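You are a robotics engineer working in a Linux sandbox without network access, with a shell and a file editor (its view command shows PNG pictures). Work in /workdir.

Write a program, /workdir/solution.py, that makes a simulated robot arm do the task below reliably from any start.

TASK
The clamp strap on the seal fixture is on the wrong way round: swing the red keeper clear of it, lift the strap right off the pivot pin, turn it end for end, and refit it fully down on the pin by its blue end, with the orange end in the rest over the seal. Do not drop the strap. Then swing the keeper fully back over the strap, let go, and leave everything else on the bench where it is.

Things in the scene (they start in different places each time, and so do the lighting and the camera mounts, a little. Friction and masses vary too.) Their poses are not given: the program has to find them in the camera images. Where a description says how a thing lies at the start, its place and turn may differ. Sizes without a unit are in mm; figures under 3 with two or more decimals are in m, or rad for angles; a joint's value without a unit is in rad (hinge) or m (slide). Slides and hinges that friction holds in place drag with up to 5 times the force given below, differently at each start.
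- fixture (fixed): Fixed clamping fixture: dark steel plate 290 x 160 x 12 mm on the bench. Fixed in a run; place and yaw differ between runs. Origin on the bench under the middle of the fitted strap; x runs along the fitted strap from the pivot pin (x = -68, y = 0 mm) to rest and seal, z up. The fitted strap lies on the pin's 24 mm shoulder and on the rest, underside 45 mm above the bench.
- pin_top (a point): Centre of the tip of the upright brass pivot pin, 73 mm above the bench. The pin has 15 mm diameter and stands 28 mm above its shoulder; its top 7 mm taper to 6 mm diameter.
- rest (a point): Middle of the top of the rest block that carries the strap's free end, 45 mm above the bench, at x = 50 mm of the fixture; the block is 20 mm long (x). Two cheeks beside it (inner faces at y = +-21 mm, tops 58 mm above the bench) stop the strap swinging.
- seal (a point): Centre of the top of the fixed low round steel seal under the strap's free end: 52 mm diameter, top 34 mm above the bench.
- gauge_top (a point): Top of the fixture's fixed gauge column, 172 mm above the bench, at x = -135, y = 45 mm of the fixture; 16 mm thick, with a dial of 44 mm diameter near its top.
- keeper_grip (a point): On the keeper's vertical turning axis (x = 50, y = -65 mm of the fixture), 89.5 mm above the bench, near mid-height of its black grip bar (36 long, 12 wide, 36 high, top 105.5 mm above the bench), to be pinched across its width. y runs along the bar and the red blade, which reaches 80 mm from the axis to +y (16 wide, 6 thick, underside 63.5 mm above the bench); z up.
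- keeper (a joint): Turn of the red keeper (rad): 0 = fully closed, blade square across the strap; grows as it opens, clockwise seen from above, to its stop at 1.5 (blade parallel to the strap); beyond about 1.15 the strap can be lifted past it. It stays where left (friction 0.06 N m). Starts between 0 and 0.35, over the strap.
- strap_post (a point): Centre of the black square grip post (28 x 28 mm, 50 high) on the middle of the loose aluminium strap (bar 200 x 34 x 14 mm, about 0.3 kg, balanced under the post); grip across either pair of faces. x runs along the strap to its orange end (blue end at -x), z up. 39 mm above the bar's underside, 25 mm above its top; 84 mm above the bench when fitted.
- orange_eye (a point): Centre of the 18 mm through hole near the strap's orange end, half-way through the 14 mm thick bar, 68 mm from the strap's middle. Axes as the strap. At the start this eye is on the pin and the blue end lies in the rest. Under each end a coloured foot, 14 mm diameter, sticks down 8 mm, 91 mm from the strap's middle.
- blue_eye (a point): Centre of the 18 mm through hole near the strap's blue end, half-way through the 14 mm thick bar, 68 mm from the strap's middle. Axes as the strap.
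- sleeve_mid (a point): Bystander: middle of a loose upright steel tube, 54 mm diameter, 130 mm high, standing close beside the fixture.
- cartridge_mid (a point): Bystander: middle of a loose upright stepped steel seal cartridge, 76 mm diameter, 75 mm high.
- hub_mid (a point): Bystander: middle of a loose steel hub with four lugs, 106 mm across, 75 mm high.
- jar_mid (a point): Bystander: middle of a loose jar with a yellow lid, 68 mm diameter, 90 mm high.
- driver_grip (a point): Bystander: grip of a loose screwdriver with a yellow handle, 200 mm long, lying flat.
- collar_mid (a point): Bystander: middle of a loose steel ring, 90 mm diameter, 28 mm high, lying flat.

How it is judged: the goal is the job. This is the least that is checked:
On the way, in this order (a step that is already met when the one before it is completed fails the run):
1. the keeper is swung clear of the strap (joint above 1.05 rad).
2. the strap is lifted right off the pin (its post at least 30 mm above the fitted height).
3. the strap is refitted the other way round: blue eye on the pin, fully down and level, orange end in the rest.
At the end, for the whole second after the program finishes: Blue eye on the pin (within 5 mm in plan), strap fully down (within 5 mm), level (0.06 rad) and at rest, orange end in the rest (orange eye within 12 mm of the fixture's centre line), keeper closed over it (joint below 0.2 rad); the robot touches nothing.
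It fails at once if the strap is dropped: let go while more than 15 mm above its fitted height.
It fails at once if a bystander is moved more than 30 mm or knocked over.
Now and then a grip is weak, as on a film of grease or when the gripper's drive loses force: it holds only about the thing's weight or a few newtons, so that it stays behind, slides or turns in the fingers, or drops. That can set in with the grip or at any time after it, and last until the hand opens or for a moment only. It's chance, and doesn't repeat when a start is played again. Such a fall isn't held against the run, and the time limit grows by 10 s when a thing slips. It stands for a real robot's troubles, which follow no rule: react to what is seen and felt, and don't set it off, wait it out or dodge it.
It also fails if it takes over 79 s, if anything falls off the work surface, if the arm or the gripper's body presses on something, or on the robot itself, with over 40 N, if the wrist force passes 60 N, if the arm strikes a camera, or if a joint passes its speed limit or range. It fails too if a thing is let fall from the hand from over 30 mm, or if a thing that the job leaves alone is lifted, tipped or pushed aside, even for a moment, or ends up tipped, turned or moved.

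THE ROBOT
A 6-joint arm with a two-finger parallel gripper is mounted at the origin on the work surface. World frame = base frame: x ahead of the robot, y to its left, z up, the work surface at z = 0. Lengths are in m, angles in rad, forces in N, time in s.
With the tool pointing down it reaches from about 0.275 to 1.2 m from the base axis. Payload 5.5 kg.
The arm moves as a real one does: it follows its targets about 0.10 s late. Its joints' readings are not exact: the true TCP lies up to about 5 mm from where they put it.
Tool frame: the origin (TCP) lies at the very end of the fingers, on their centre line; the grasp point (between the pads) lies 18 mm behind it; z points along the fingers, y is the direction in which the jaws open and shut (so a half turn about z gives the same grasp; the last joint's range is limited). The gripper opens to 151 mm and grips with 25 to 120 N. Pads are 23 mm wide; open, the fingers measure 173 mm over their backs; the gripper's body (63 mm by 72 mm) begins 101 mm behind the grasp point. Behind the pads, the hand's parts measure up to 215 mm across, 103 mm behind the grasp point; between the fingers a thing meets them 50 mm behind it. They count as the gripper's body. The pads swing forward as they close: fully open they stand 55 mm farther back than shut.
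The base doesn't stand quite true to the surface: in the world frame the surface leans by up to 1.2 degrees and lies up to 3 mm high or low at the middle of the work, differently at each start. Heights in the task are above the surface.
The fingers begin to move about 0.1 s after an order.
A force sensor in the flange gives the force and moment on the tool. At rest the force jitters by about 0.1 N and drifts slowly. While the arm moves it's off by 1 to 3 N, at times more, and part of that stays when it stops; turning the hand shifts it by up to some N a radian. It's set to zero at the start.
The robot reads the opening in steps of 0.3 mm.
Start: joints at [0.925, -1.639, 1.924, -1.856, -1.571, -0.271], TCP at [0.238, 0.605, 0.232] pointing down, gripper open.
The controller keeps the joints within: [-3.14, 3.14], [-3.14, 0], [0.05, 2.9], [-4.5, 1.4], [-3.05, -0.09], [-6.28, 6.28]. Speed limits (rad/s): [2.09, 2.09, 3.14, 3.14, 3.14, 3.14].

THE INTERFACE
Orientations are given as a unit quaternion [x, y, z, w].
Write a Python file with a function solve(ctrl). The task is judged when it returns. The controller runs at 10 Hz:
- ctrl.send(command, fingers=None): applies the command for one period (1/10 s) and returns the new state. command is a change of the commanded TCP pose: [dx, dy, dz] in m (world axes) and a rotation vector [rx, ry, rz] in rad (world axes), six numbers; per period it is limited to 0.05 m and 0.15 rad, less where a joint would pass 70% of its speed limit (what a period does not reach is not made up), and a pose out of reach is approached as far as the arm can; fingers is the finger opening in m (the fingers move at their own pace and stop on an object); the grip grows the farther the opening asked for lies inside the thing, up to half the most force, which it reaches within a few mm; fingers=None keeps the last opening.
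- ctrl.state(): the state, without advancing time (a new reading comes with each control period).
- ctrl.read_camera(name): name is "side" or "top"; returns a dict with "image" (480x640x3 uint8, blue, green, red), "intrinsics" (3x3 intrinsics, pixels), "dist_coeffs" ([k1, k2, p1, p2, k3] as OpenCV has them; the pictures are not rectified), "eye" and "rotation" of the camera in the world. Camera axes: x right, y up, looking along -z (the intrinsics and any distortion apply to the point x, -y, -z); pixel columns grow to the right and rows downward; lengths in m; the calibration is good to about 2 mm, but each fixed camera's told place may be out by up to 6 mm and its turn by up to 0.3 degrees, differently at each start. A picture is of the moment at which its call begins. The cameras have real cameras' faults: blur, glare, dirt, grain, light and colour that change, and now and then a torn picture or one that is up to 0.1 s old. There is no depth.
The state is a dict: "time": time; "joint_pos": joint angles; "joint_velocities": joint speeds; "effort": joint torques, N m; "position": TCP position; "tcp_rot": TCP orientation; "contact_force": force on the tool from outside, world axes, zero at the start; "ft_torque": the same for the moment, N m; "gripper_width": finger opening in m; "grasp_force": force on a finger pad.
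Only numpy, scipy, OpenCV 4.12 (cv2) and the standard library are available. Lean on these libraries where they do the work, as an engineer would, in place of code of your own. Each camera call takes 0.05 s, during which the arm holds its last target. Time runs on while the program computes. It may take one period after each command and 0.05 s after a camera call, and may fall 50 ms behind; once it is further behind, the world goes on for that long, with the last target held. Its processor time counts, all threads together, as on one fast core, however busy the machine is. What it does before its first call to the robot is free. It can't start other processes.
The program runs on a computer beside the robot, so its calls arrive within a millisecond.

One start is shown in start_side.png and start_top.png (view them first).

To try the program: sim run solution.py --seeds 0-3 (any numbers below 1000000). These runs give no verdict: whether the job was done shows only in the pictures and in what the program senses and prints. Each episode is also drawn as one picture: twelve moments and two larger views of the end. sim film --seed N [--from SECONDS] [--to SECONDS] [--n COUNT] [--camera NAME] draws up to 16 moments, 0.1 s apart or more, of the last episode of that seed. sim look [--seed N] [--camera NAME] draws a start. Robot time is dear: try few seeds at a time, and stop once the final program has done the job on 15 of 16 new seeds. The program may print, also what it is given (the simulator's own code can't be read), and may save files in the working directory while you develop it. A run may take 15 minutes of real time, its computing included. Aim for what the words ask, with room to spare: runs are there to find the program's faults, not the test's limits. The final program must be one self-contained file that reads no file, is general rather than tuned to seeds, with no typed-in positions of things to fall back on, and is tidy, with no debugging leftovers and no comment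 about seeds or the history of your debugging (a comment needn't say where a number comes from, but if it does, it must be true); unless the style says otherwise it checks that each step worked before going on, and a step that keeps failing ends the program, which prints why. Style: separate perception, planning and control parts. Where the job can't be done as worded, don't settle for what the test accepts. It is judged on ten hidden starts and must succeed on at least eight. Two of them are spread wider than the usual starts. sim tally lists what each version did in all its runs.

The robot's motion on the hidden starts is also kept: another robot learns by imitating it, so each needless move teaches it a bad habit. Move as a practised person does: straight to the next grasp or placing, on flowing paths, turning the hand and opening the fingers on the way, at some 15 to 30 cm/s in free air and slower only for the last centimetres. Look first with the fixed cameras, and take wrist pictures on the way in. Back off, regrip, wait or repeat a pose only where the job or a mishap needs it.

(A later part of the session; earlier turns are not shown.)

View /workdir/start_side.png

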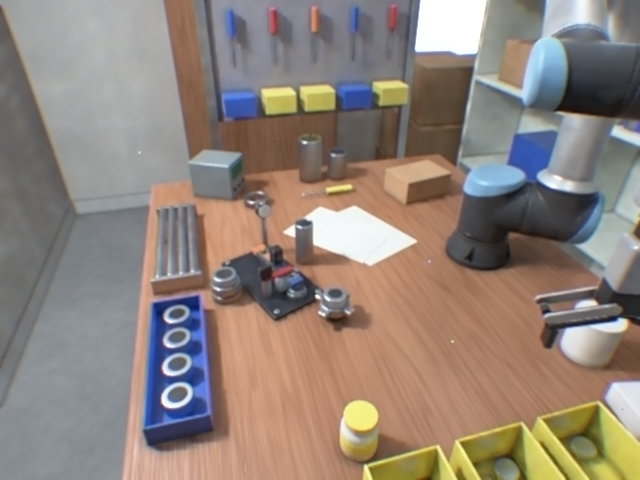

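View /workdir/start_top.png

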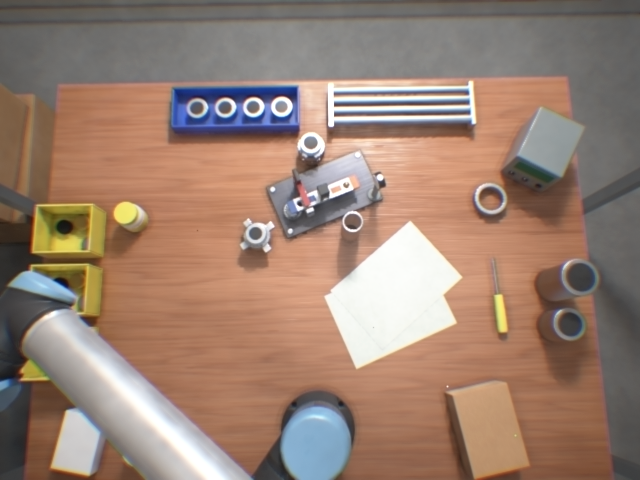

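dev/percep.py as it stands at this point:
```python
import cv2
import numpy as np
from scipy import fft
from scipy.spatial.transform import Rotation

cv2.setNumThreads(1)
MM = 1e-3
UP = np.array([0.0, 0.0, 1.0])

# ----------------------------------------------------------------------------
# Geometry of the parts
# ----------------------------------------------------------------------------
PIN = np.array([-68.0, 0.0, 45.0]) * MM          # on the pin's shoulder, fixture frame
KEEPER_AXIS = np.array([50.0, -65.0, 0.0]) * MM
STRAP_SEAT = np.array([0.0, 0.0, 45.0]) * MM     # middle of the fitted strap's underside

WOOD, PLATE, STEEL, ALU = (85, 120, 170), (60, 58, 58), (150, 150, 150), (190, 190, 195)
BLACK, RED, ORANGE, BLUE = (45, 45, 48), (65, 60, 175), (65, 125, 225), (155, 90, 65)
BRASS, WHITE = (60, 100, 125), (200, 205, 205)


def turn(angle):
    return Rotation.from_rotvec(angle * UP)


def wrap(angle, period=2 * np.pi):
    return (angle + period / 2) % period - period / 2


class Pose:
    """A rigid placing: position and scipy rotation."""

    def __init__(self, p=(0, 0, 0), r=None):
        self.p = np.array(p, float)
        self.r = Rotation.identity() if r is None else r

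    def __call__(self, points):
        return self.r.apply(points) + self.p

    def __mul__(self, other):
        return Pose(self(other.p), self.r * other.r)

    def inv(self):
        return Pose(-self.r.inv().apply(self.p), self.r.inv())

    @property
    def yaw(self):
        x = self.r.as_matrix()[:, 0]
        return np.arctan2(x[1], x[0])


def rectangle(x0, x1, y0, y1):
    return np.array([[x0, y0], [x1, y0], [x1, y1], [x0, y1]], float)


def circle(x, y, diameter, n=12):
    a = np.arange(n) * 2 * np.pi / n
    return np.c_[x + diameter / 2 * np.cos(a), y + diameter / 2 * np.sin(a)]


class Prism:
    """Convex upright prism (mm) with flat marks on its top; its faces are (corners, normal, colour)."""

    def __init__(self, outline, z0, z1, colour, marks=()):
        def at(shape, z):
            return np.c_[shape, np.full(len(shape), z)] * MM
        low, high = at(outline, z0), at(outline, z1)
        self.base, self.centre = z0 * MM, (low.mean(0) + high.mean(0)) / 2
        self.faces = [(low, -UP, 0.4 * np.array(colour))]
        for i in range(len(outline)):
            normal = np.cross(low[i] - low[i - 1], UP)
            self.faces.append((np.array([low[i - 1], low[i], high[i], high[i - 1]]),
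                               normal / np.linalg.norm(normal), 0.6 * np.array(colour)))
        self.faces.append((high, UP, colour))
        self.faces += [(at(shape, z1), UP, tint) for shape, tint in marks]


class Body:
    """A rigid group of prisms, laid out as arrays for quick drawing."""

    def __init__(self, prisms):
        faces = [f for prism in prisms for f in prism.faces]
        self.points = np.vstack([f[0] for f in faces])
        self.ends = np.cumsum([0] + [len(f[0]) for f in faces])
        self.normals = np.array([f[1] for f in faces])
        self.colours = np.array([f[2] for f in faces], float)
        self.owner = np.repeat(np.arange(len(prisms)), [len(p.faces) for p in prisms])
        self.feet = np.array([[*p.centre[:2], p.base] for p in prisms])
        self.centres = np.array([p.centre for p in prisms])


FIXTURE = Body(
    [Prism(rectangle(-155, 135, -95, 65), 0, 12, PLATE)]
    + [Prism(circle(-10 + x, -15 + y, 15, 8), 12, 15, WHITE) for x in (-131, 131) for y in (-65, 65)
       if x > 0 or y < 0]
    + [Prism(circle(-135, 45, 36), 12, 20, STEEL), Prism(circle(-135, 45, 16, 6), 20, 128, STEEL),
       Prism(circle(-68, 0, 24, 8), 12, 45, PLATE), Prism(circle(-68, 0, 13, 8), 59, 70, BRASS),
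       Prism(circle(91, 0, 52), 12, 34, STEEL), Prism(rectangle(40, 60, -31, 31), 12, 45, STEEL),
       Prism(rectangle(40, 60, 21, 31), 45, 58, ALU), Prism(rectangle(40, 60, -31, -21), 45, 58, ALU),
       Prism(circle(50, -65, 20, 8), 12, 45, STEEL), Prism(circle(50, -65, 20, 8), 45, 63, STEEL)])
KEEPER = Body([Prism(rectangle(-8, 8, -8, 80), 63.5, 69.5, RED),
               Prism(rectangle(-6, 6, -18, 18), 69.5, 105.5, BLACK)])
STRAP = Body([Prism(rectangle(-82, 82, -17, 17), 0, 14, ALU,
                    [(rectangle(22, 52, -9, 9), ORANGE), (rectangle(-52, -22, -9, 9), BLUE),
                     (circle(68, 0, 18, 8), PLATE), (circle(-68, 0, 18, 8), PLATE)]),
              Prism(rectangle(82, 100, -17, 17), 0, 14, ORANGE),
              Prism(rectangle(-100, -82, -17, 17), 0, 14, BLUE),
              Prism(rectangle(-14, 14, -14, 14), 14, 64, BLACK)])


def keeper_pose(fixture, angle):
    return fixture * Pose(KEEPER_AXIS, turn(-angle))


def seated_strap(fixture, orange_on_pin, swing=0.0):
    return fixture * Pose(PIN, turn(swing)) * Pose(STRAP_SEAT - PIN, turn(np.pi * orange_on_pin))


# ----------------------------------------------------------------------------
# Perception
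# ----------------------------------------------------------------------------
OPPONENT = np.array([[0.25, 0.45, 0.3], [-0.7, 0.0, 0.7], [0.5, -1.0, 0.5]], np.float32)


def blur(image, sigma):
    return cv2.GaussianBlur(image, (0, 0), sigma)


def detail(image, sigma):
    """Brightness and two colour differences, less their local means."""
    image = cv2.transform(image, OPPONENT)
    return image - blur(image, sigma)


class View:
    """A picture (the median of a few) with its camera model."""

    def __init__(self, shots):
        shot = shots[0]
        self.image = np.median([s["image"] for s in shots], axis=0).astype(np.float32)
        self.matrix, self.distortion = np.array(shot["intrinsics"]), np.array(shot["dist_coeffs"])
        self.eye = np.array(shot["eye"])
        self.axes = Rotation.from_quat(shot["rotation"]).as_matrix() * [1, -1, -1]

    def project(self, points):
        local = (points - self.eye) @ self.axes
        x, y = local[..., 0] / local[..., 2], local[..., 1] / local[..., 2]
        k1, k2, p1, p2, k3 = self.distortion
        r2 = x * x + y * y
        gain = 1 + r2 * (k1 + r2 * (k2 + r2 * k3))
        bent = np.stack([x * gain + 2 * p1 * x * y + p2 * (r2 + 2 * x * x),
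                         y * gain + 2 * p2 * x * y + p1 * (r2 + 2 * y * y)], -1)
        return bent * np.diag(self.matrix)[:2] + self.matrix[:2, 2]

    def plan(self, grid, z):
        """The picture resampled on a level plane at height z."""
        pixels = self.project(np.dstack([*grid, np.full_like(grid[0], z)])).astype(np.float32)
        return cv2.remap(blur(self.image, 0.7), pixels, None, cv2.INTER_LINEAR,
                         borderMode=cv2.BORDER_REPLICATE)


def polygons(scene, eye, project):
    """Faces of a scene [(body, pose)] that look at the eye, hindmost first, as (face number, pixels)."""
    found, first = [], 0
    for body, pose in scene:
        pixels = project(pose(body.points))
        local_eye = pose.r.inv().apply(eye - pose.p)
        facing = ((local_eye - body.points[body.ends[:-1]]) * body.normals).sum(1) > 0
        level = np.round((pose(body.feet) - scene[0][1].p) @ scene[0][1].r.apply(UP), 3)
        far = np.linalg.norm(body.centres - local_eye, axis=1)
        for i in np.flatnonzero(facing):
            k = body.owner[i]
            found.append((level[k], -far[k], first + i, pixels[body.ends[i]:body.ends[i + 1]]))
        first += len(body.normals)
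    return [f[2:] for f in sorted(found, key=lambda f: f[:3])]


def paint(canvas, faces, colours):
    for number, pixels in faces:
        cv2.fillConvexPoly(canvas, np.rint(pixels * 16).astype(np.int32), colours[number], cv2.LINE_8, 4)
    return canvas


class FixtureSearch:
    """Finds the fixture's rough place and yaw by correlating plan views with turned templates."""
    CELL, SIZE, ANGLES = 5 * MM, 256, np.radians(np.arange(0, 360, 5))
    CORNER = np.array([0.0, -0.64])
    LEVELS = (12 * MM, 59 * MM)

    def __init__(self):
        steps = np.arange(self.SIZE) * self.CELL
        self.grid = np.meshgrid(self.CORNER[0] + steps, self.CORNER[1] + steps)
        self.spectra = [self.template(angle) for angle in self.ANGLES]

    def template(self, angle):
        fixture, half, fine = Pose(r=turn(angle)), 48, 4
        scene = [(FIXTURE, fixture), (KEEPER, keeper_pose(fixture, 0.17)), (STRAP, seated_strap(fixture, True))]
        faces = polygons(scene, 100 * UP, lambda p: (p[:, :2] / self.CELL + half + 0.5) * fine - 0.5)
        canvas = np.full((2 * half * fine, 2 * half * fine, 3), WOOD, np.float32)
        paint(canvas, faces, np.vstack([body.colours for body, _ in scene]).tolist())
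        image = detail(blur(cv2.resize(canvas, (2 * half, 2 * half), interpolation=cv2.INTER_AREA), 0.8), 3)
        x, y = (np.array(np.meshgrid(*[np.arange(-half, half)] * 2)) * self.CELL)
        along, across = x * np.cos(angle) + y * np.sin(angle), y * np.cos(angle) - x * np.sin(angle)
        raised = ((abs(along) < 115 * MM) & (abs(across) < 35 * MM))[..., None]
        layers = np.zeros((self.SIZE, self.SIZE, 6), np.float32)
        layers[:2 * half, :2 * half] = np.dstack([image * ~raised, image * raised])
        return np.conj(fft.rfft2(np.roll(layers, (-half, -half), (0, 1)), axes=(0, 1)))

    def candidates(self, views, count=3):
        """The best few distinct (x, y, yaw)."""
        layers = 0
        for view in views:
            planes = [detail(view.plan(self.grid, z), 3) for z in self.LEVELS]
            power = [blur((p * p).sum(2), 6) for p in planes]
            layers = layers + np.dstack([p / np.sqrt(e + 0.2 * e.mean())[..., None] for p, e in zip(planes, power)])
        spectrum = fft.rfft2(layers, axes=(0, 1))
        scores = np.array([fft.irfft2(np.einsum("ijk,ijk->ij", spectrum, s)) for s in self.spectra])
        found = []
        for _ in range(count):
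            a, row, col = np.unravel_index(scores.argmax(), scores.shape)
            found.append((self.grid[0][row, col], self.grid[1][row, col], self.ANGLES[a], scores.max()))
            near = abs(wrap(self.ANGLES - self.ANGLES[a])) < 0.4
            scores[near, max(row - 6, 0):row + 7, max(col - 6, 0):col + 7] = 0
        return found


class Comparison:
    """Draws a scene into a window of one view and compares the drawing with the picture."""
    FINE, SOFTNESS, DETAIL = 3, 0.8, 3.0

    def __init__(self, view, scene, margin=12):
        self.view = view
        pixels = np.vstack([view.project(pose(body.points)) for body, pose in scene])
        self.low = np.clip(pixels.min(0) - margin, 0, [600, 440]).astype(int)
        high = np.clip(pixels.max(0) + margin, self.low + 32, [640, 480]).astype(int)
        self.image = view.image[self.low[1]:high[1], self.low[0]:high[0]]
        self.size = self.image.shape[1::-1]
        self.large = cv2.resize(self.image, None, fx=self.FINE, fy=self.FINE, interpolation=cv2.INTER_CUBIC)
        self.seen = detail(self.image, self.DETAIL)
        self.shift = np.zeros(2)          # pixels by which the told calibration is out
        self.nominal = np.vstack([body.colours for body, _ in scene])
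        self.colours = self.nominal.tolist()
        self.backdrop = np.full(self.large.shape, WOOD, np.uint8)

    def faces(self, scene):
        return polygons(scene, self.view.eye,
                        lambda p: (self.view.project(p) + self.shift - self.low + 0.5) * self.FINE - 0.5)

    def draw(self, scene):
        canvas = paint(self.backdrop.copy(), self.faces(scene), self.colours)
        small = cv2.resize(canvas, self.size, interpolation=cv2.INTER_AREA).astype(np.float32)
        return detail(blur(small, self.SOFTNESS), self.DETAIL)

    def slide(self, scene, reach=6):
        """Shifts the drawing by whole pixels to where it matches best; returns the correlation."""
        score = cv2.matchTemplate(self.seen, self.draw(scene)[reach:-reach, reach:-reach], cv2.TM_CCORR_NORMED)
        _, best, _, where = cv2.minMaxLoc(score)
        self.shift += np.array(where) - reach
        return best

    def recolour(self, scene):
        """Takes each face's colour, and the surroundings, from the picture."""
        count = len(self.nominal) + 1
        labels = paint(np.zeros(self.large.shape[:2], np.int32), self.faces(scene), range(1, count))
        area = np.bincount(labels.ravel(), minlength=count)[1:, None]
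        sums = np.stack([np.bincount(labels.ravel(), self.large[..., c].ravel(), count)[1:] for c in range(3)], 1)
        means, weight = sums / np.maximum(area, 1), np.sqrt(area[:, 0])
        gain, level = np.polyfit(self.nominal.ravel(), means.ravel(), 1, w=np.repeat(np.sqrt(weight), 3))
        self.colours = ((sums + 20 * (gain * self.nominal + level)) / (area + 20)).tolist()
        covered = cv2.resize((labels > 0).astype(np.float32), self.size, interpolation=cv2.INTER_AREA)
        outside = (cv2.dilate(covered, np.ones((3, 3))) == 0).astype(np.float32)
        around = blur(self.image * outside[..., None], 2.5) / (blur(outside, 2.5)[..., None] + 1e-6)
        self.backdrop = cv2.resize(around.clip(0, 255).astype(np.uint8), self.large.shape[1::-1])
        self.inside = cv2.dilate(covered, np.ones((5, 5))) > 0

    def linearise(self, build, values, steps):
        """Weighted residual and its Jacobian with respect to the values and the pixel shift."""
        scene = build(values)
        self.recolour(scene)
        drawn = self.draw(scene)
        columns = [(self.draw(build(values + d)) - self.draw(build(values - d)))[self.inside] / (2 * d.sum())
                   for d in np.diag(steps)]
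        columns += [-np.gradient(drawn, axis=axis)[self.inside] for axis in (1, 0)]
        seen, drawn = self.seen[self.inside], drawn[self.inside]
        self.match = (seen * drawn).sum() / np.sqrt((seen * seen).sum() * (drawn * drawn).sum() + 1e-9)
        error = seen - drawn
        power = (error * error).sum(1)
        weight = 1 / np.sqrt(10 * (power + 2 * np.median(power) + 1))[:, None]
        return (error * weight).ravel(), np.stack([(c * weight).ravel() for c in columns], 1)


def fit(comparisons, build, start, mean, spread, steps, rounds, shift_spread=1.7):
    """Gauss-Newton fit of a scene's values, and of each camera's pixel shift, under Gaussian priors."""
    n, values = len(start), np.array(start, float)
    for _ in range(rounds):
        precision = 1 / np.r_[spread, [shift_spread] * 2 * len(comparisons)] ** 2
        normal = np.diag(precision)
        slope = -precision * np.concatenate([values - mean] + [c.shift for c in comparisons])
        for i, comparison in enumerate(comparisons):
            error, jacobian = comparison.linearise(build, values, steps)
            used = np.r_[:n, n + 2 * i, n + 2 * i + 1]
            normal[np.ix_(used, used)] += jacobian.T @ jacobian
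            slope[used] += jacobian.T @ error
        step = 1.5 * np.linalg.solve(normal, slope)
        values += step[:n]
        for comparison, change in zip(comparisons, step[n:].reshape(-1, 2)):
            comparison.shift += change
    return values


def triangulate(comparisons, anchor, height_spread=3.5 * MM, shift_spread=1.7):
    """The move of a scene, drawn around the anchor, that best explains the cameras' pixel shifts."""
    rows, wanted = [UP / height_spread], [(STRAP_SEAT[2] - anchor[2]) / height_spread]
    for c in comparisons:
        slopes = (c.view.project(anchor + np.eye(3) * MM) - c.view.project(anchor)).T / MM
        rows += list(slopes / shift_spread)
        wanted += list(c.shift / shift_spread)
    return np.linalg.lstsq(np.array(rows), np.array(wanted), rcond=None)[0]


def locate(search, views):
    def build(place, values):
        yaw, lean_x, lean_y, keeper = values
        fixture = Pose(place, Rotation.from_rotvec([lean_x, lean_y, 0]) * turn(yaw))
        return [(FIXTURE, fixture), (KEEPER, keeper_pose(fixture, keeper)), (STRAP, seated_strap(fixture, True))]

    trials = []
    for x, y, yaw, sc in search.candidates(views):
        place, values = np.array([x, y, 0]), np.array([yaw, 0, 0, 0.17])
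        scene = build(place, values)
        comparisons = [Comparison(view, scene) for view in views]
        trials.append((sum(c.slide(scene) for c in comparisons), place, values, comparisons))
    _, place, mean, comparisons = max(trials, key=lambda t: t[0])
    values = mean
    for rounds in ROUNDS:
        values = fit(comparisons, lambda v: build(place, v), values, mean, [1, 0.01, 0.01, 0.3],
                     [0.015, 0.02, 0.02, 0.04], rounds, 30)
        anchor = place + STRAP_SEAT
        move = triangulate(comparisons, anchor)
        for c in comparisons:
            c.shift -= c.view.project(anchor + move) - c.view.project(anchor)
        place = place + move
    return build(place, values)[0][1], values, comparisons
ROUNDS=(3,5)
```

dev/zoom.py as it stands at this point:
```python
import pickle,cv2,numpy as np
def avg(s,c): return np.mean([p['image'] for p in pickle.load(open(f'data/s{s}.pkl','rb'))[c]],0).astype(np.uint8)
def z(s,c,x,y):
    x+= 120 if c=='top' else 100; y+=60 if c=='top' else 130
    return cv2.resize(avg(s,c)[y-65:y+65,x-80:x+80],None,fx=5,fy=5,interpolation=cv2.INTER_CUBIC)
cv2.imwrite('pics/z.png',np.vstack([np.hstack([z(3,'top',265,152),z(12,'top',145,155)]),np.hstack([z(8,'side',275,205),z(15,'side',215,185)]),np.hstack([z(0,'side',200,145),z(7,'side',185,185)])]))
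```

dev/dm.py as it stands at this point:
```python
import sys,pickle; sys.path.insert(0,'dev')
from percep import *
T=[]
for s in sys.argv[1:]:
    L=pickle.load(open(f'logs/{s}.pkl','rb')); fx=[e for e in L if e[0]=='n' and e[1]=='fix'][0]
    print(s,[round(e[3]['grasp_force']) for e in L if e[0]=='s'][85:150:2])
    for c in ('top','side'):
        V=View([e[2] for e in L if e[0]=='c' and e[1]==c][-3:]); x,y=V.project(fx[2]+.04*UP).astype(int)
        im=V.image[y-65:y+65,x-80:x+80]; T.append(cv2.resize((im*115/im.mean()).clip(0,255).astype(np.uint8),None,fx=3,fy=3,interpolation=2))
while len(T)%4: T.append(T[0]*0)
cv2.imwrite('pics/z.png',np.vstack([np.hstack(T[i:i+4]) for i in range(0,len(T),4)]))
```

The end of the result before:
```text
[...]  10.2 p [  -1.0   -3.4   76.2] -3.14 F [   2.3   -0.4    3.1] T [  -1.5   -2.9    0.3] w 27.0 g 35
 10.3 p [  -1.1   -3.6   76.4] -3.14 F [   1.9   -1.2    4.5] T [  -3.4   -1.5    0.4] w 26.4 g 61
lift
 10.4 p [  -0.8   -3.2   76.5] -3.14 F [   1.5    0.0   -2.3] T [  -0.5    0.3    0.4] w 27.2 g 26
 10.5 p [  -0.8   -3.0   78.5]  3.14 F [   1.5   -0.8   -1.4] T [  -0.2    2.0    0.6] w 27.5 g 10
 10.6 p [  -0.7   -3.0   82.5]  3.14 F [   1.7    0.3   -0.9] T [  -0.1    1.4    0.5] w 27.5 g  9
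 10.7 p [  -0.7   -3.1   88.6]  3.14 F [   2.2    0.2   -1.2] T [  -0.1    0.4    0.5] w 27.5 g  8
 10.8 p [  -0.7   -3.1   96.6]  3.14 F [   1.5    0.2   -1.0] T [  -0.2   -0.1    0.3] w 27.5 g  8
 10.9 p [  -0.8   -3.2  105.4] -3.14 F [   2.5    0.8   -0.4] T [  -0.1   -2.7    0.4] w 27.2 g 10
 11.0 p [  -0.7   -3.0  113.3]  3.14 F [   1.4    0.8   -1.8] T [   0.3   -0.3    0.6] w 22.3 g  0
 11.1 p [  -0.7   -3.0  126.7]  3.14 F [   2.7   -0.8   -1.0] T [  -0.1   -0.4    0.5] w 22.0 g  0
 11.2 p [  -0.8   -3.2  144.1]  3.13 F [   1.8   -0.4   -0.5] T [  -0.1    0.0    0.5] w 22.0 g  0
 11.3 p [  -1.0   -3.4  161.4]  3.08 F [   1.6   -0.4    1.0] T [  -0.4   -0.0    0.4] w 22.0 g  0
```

```bash
cd /workdir; cp dev/percep.py dev/percep_old.py; python3 - <<'E'
s=open('dev/percep.py').read()
head=s[:s.index('class Comparison:')]
head=head.replace('''        level = np.round((pose(body.feet) - scene[0][1].p) @ scene[0][1].r.apply(UP), 3)
''','''        level = -np.round(abs(local_eye[2] - body.bases), 3)
''').replace("        self.feet = np.array([[*p.centre[:2], p.base] for p in prisms])\n","        self.bases = np.array([p.base for p in prisms])\n")
head=head.replace("              Prism(rectangle(-14, 14, -14, 14), 14, 64, BLACK)])","""              Prism(circle(91, 0, 14, 6), -8, 0, ORANGE), Prism(circle(-91, 0, 14, 6), -8, 0, BLUE),
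              Prism(rectangle(-14, 14, -14, 14), 14, 64, BLACK)])
HAND = Body([Prism(rectangle(-13, 13, -28, 28), -45, 0, BLACK),          # outline in the tool frame
             Prism(rectangle(-20, 20, -55, 55), -125, -45, BLACK),
             Prism(rectangle(-40, 40, -45, 45), -400, -125, BLACK)])""")
head=head.replace(", self.ANGLES[a], scores.max()))",", self.ANGLES[a]))")
head=head.replace('''    def __init__(self, shots):
        shot = shots[0]
''','''    def __init__(self, shots, eye_error=0.0):
        shot = shots[0]
''').replace('self.eye = np.array(shot["eye"])','self.eye = shot["eye"] + eye_error')
body='''class Comparison:
    """Draws scenes into a window of one view and compares the drawings with the picture.

    Faces take their colours from the picture, so only shapes have to agree. What lies behind the
    scene comes from a picture of the empty bench or, without one, from the scene's surroundings.
    """
    FINE, SOFTNESS, DETAIL = 3, 0.8, 3.0

    def __init__(self, view, scene, margin=12, shift=(0, 0), empty=None, hand=None):
        self.view = view
        self.shift = np.array(shift, float)          # pixels by which the told calibration is out
        pixels = np.vstack([view.project(pose(body.points)) for body, pose in scene]) + self.shift
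        self.low = np.clip(pixels.min(0) - margin, 0, [600, 440]).astype(int)
        high = np.clip(pixels.max(0) + margin, self.low + 32, [640, 480]).astype(int)
        self.window = np.s_[self.low[1]:high[1], self.low[0]:high[0]]
        self.image = view.image[self.window]
        self.size = self.image.shape[1::-1]
        self.large = cv2.resize(self.image, None, fx=self.FINE, fy=self.FINE, interpolation=cv2.INTER_CUBIC)
        self.seen = detail(self.image, self.DETAIL)
        self.nominal = np.vstack([body.colours for body, _ in scene])
        self.colours = self.nominal
        self.visible = np.ones(self.image.shape[:2], bool)
        if hand is not None:
            self.visible = ~self.cover([(HAND, hand)], 1)
        self.guess_backdrop = empty is None
        self.backdrop = np.float32(WOOD) if empty is None else self.relight(empty[self.window])
        if empty is not None:
            change = ((self.seen - detail(self.backdrop, self.DETAIL)) ** 2).sum(2)
            self.noise = 4 * np.median(change) + 0.15 * (self.seen ** 2).sum(2).mean() + 1
            self.unexplained = np.log1p(change / self.noise)

    def relight(self, old):
        """An earlier picture of the window, brought to the present light."""
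        levels = np.arange(10, 91, 10)
        then, now = (np.percentile(p[self.visible], levels, axis=0) for p in (old, self.image))
        gain = (now.std(0).mean() + 1) / (then.std(0).mean() + 1)
        return ((old - then.mean(0)) * gain + now.mean(0)).astype(np.float32)

    def faces(self, scene):
        return polygons(scene, self.view.eye,
                        lambda p: (self.view.project(p) + self.shift - self.low + 0.5) * self.FINE - 0.5)

    def cover(self, scene, grow):
        """Mask of the pixels on, or near, the scene."""
        mask = paint(np.zeros(self.large.shape[:2], np.uint8), self.faces(scene), [255] * 999)
        return cv2.dilate(cv2.resize(mask, self.size, interpolation=cv2.INTER_AREA), np.ones((2 * grow + 1,) * 2)) > 0

    def picture(self, scene):
        colours = np.c_[self.colours, np.full(len(self.colours), 255)].tolist()
        canvas = paint(np.zeros((*self.large.shape[:2], 4), np.uint8), self.faces(scene), colours)
        small = blur(cv2.resize(canvas, self.size, interpolation=cv2.INTER_AREA).astype(np.float32), self.SOFTNESS)
        return small[..., :3] + self.backdrop * (1 - small[..., 3:] / 255)

    def draw(self, scene):
        return detail(self.picture(scene), self.DETAIL)

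    def slide(self, scene, reach=6):
        """Shifts the drawing by whole pixels to where it matches best; returns the correlation."""
        score = cv2.matchTemplate(self.seen, self.draw(scene)[reach:-reach, reach:-reach], cv2.TM_CCORR_NORMED)
        _, best, _, where = cv2.minMaxLoc(score)
        self.shift += np.array(where) - reach
        return best

    def recolour(self, scene):
        count = len(self.nominal)
        labels = paint(np.full(self.large.shape[:2], 255, np.uint8), self.faces(scene), range(count))
        drawn = labels < 255
        numbers, samples = labels[drawn], self.large[drawn]
        area = np.bincount(numbers, minlength=count)[:, None]
        sums = np.stack([np.bincount(numbers, samples[:, c], count) for c in range(3)], 1)
        gain, level = np.polyfit(self.nominal.ravel(), (sums / np.maximum(area, 1)).ravel(), 1,
                                 w=np.repeat(area ** 0.25, 3) + 1e-3)
        self.colours = (sums + 20 * (gain * self.nominal + level)) / (area + 20)
        if self.guess_backdrop:
            outside = (~self.cover(scene, 1)).astype(np.float32)
            self.backdrop = blur(self.image * outside[..., None], 2.5) / (blur(outside, 2.5)[..., None] + 1e-6)

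    def evidence(self, scene):
        """How much better the scene explains the picture than the empty bench does; parts may be hidden."""
        self.recolour(scene)
        misfit = np.log1p(((self.seen - self.draw(scene)) ** 2).sum(2) / self.noise)
        return np.maximum(self.unexplained - misfit, -0.7)[self.visible].sum()

    def linearise(self, build, values, steps):
        """Weighted residual and its Jacobian with respect to the values and the pixel shift."""
        scene = build(values)
        self.recolour(scene)
        used = self.cover(scene, 2) & self.visible
        drawn = self.draw(scene)
        columns = [(self.draw(build(values + d)) - self.draw(build(values - d)))[used] / (2 * d.sum())
                   for d in np.diag(steps)]
        columns += [-np.gradient(drawn, axis=axis)[used] for axis in (1, 0)]
        error = (self.seen - drawn)[used]
        power = (error * error).sum(1)
        weight = 1 / np.sqrt(10 * (power + 2 * np.median(np.r_[power, 0]) + 1))[:, None]
        return (error * weight).ravel(), np.stack([(c * weight).ravel() for c in columns], 1)


def fit(comparisons, build, start, spread, steps, rounds, free_shift=False):
    """Gauss-Newton fit of a scene's values, held to their start by Gaussian priors of the given spread."""
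    n, values = len(start), np.array(start, float)
    precision = 1 / np.r_[spread, [30 if free_shift else 1e-4] * 2 * len(comparisons)] ** 2
    for _ in range(rounds):
        normal, slope = np.diag(precision), np.zeros(len(precision))
        slope[:n] = precision[:n] * (start - values)
        for i, comparison in enumerate(comparisons):
            error, jacobian = comparison.linearise(build, values, steps)
            used = np.r_[:n, n + 2 * i, n + 2 * i + 1]
            normal[np.ix_(used, used)] += jacobian.T @ jacobian
            slope[used] += jacobian.T @ error
        step = 1.5 * np.linalg.solve(normal, slope)      # refitted colours absorb part of each step
        values += step[:n]
        for comparison, change in zip(comparisons, step[n:].reshape(-1, 2)):
            comparison.shift += change
    return values


def triangulate(comparisons, anchor):
    """The move of a drawn point of the fitted strap that best explains the cameras' pixel shifts."""
    height_spread, shift_spread = 3.5 * MM, 1.7
    rows, wanted = [UP / height_spread], [(STRAP_SEAT[2] - anchor[2]) / height_spread]
    for c in comparisons:
        slopes = (c.view.project(anchor + np.eye(3) * MM) - c.view.project(anchor)).T / MM
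        rows += list(slopes / shift_spread)
        wanted += list(c.shift / shift_spread)
    return np.linalg.lstsq(np.array(rows), np.array(wanted), rcond=None)[0]


def start_scene(place, values):
    yaw, lean_x, lean_y, keeper = values
    fixture = Pose(place, Rotation.from_rotvec([lean_x, lean_y, 0]) * turn(yaw))
    return [(FIXTURE, fixture), (KEEPER, keeper_pose(fixture, keeper)), (STRAP, seated_strap(fixture, True))]


def nudged(strap, values):
    """A strap moved (first three values) and turned (last three) about its post, in its own axes."""
    return strap * Pose(POST + values[:3], Rotation.from_rotvec(values[3:])) * Pose(-POST)


class Sight:
    """What the two fixed cameras tell. All poses are in the arm's frame as far as that is known."""
    CAMERAS = ("top", "side")
    STRAP_STEPS = np.array([1.5 * MM] * 3 + [0.06, 0.02, 0.02])

    def __init__(self, ctrl, search):
        self.ctrl, self.search = ctrl, search
        self.eye_error = np.zeros(3)
        self.fixture = None
        self.shift, self.empty = {}, {}

    def view(self, camera, shots=1):
        return View([self.ctrl.read_camera(camera) for _ in range(shots)], self.eye_error)

    def compare(self, camera, view, scene, margin, hand=None):
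        return Comparison(view, scene, margin, self.shift[camera], self.empty[camera], hand)

    def survey(self):
        """Locates the fixture; returns the keeper's angle, or None if nothing stands out as the fixture."""
        views = [self.view(camera, 3) for camera in self.CAMERAS]
        trials = []
        for x, y, yaw in self.search.candidates(views):
            place, values = np.array([x, y, 0]), np.array([yaw, 0, 0, 0.17])
            scene = start_scene(place, values)
            comparisons = [Comparison(view, scene) for view in views]
            trials.append((sum(c.slide(scene) for c in comparisons), place, values, comparisons))
        match, place, values, comparisons = max(trials, key=lambda trial: trial[0])
        if match < 0.4:
            return None
        for rounds in (3, 4):
            values = fit(comparisons, lambda v: start_scene(place, v), values, [1, 0.01, 0.01, 0.3],
                         [0.015, 0.02, 0.02, 0.04], rounds, free_shift=True)
            anchor = place + STRAP_SEAT
            move = triangulate(comparisons, anchor)
            for c in comparisons:
                c.shift -= c.view.project(anchor + move) - c.view.project(anchor)
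            place = place + move
        scene = start_scene(place, values)
        self.fixture = Pose(scene[0][1](POST + STRAP_SEAT) - POST - STRAP_SEAT, turn(values[0]))
        for camera, c in zip(self.CAMERAS, comparisons):
            c.recolour(scene)
            c.backdrop = c.image
            loose = blur(c.cover(scene[1:], 2).astype(np.float32), 0.8)[..., None]
            self.shift[camera], self.empty[camera] = c.shift, c.view.image.copy()
            self.empty[camera][c.window] += loose * (c.picture(scene[:1]) - c.image)
        return values[3]

    def correct(self, move):
        """Takes over a correction of the fixture's place that the arm has felt."""
        self.fixture = Pose(self.fixture.p + move, self.fixture.r)
        self.eye_error = self.eye_error + move

    def refine(self, comparisons, strap, others, free, rounds):
        """Fits the chosen ones of a strap's six freedoms."""
        def moved(values):
            return nudged(strap, values @ np.eye(6)[free])
        return moved(fit(comparisons, lambda v: others + [(STRAP, moved(v))], np.zeros(len(free)),
                         6 * self.STRAP_STEPS[free], self.STRAP_STEPS[free], rounds))

    def held_strap(self, expected, hand, rolls=0.45, shots=1):
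        """The strap between the pads, which may have slid along them or rolled about the jaws' axis."""
        keeper = [(KEEPER, keeper_pose(self.fixture, KEEPER_OPEN))]
        c = self.compare("side", self.view("side", shots), keeper + [(STRAP, expected)], 18, hand)
        guesses = [nudged(Pose(expected.p - drop * UP, expected.r), np.array([0, 0, 0, roll, 0, 0]))
                   for drop in np.arange(-6, 25, 6) * MM for roll in np.arange(-rolls, rolls + 0.01, 0.225)]
        best = max(guesses, key=lambda strap: c.evidence(keeper + [(STRAP, strap)]))
        best = self.refine([c], best, keeper, [1, 2, 3], 4)
        self.dbg = c, keeper + [(STRAP, best)], c.evidence(keeper + [(STRAP, best)]), c.evidence(keeper + [(STRAP, expected)])
        return best

    def end_pairs(self, views, count):
        """Likely places of the strap's orange and blue ends: newly coloured spots, a strap's length apart."""
        reach = np.arange(-260, 261, 5) * MM
        cells = self.fixture.p + np.stack(np.meshgrid(reach, reach, np.arange(8, 150, 7) * MM), -1)
        warmth = []
        for camera, view in views.items():
            c = self.compare(camera, view, [(FIXTURE, self.fixture)], 90)
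            warm = blur(c.seen[..., 1], 1.0) if False else detail(blur(c.image, 1.0), 8)[..., 1]
            change = np.linalg.norm(detail(blur(c.image - c.backdrop, 1.0), 12), axis=2)
            warm = warm * np.minimum(change / (5 * np.median(change) + 1), 1)
            warm = np.tanh(warm / (6 * warm.std()))
            pixels = (view.project(cells.reshape(len(reach), -1, 3)) + c.shift - c.low).astype(np.float32)
            warmth.append(cv2.remap(warm, pixels, None, cv2.INTER_LINEAR).reshape(cells.shape[:3]))
        ends = []
        for sign in (1, -1):
            score = sign * (warmth[0] + 0.6 * warmth[1])
            peaks = (score == ndimage.maximum_filter(score, (5, 5, 3))) & (score > 0.15)
            ends.append((cells[peaks], score[peaks]))
        (orange, orange_score), (blue, blue_score) = ends
        error = (distance.cdist(orange, blue) - 182 * MM) / (12 * MM)
        score = orange_score[:, None] + blue_score - 0.25 * error ** 2
        score -= 1.5 * (orange[:, None, 2] + blue[:, 2]) + 9 * (np.minimum(orange[:, None, 2], blue[:, 2]) > 80 * MM)
        pairs = []
        for i, j in zip(*np.unravel_index(np.argsort(-score, axis=None)[:400], score.shape)):
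            pair = np.array([orange[i], blue[j]])
            if len(pairs) < count and all(abs(pair - other).max() > 15 * MM for other in pairs):
                pairs.append(pair)
        return pairs

    def loose_strap(self):
        """Searches both cameras' pictures for the strap, lying any way; None if it is not to be seen."""
        views = {camera: self.view(camera, 3) for camera in self.CAMERAS}
        keeper = [(KEEPER, keeper_pose(self.fixture, KEEPER_OPEN))]

        def comparisons(strap):
            return [self.compare(camera, view, keeper + [(STRAP, strap)], 25) for camera, view in views.items()]

        whole = [self.compare(camera, view, keeper + [(STRAP, seated_strap(self.fixture, True))], 75)
                 for camera, view in views.items()]

        def evidence(strap):
            return sum(c.evidence(keeper + [(STRAP, strap)]) for c in whole)

        guesses = []
        for orange, blue in self.end_pairs(views, 8):
            along = Rotation.align_vectors([orange - blue, UP], [[1, 0, 0], UP], [np.inf, 1])[0]
            guesses += [Pose((orange + blue) / 2, along * Rotation.from_rotvec([roll, 0, 0])) * Pose(-7 * MM * UP)
                        for roll in np.radians(np.arange(0, 360, 30))]
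        guesses = sorted(guesses, key=evidence)[-6:]
        guesses += [seated_strap(self.fixture, way) for way in (True, False)]
        fits = [self.refine(comparisons(strap), strap, keeper, list(range(6)), 5) for strap in guesses]
        best = max(fits, key=evidence)
        best = self.refine(comparisons(best), best, keeper, list(range(6)), 8)
        self.dbg = whole, keeper + [(STRAP, best)], [round(evidence(s)) for s in fits], evidence(best), sum(c.evidence(keeper + [(STRAP, Pose((0,0,-1))*best)]) for c in whole)
        return best
'''
head=head.replace("from scipy import fft\n","from scipy import fft, ndimage\nfrom scipy.spatial import distance\n").replace("\nWOOD, PLATE","POST = np.array([0.0, 0.0, 39.0]) * MM\nKEEPER_OPEN = 1.42\n\nWOOD, PLATE",1)
open('dev/percep.py','w').write(head+body)
E
cat > dev/tl.py <<'E'
import sys,pickle,time; sys.path.insert(0,'dev')
from percep import *
np.set_printoptions(precision=2,suppress=True,linewidth=160)
S=FixtureSearch()
class Fake:
    def __init__(s,L): s.q={c:[e for e in L if e[0]=='c' and e[1]==c] for c in ('top','side')}
    def read_camera(s,c): e=s.q[c].pop(0); s.st=e[3]; return e[2]
def tile(c,scene,n=(390,480)):
    im=(c.large*115/c.large.mean()).clip(0,255).astype(np.uint8)
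    lab=paint(np.zeros(im.shape[:2],np.int32),c.faces(scene),range(1,999))
    e=(lab!=np.roll(lab,1,0))|(lab!=np.roll(lab,1,1)); im[e]=im[e]*.4+np.array([0,150,0])
    y,x=np.argwhere(lab>0).mean(0).astype(int)
    im=cv2.copyMakeBorder(im,300,300,300,300,0); return im[y+300-n[0]//2:y+300+n[0]//2,x+300-n[1]//2:x+300+n[1]//2]
def save(T):
    while len(T)%4: T.append(T[0]*0)
    cv2.imwrite('pics/z.png',np.vstack([np.hstack(T[i:i+4]) for i in range(0,len(T),4)]))
if __name__=='__main__':
  T=[]
  for s in sys.argv[1:]:
    L=pickle.load(open(f'logs/{s}.pkl','rb')); F=Fake(L); g=Sight(F,S); g.survey()
    for c in F.q: F.q[c]=F.q[c][-3:]
    t=time.process_time(); b=g.loose_strap(); r=g.fixture.inv()*b
    print(s,r.p*1e3,r.r.as_euler('ZYX',degrees=True),g.dbg[2:],round(time.process_time()-t,1))
    T+=[tile(c,g.dbg[1]) for c in g.dbg[0]]
  save(T)
E
export OMP_NUM_THREADS=1; python3 dev/tl.py d20 d21 d22 d12 d23 d24 d25 d26
```

View /workdir/pics/z.png

```text
d20 [-0.51  1.38 45.93] [-179.42   -1.57   -1.7 ] ([1819, 2091, 1931, 2006, 2025, 2366, 3548, 3547], np.float32(3544.071), np.float32(406.0583)) 4.1
d21 [ 29.33 111.73   6.51] [164.15  -1.71   3.86] ([1874, 1826, 1675, 1580, 1565, 1515, 328, 316], np.float32(1924.4463), np.float32(324.94733)) 4.7
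d22 [-0.09  1.62 46.07] [0.27 0.49 5.62] ([2216, 2368, 2270, 3534, 3796, 2984, 3807, 3811], np.float32(3785.0444), np.float32(593.77563)) 4.1
d12 [ 10.23 -23.99  31.18] [106.93   0.09 -93.82] ([3466, 3562, 4012, 3527, 3885, 4131, 1491, 1486], np.float32(4127.344), np.float32(676.4865)) 4.5
d23 [-1.   26.05 80.78] [ 89.13 -37.86  10.86] ([1609, 1912, 1947, 1786, 2401, 3164, 1038, 1026], np.float32(3210.4043), np.float32(537.26605)) 4.3
d24 [-23.89   6.18  30.62] [ 56.01   1.01 -94.14] ([4043, 3774, 3034, 3396, 3532, 4086, 761, 764], np.float32(4057.3254), np.float32(789.2307)) 4.3
d25 [-18.72  12.15  30.72] [64.33  0.25 88.59] ([1803, 1877, 2124, 2145, 2645, 2630, 852, 846], np.float32(3240.0935), np.float32(443.99597)) 4.2
d26 [-12.39 -28.26  55.66] [ 29.54 -12.42 115.42] ([1846, 1900, 1914, 2073, 2640, 2196, 1171, 1165], np.float32(2635.4526), np.float32(616.2524)) 4.2
```

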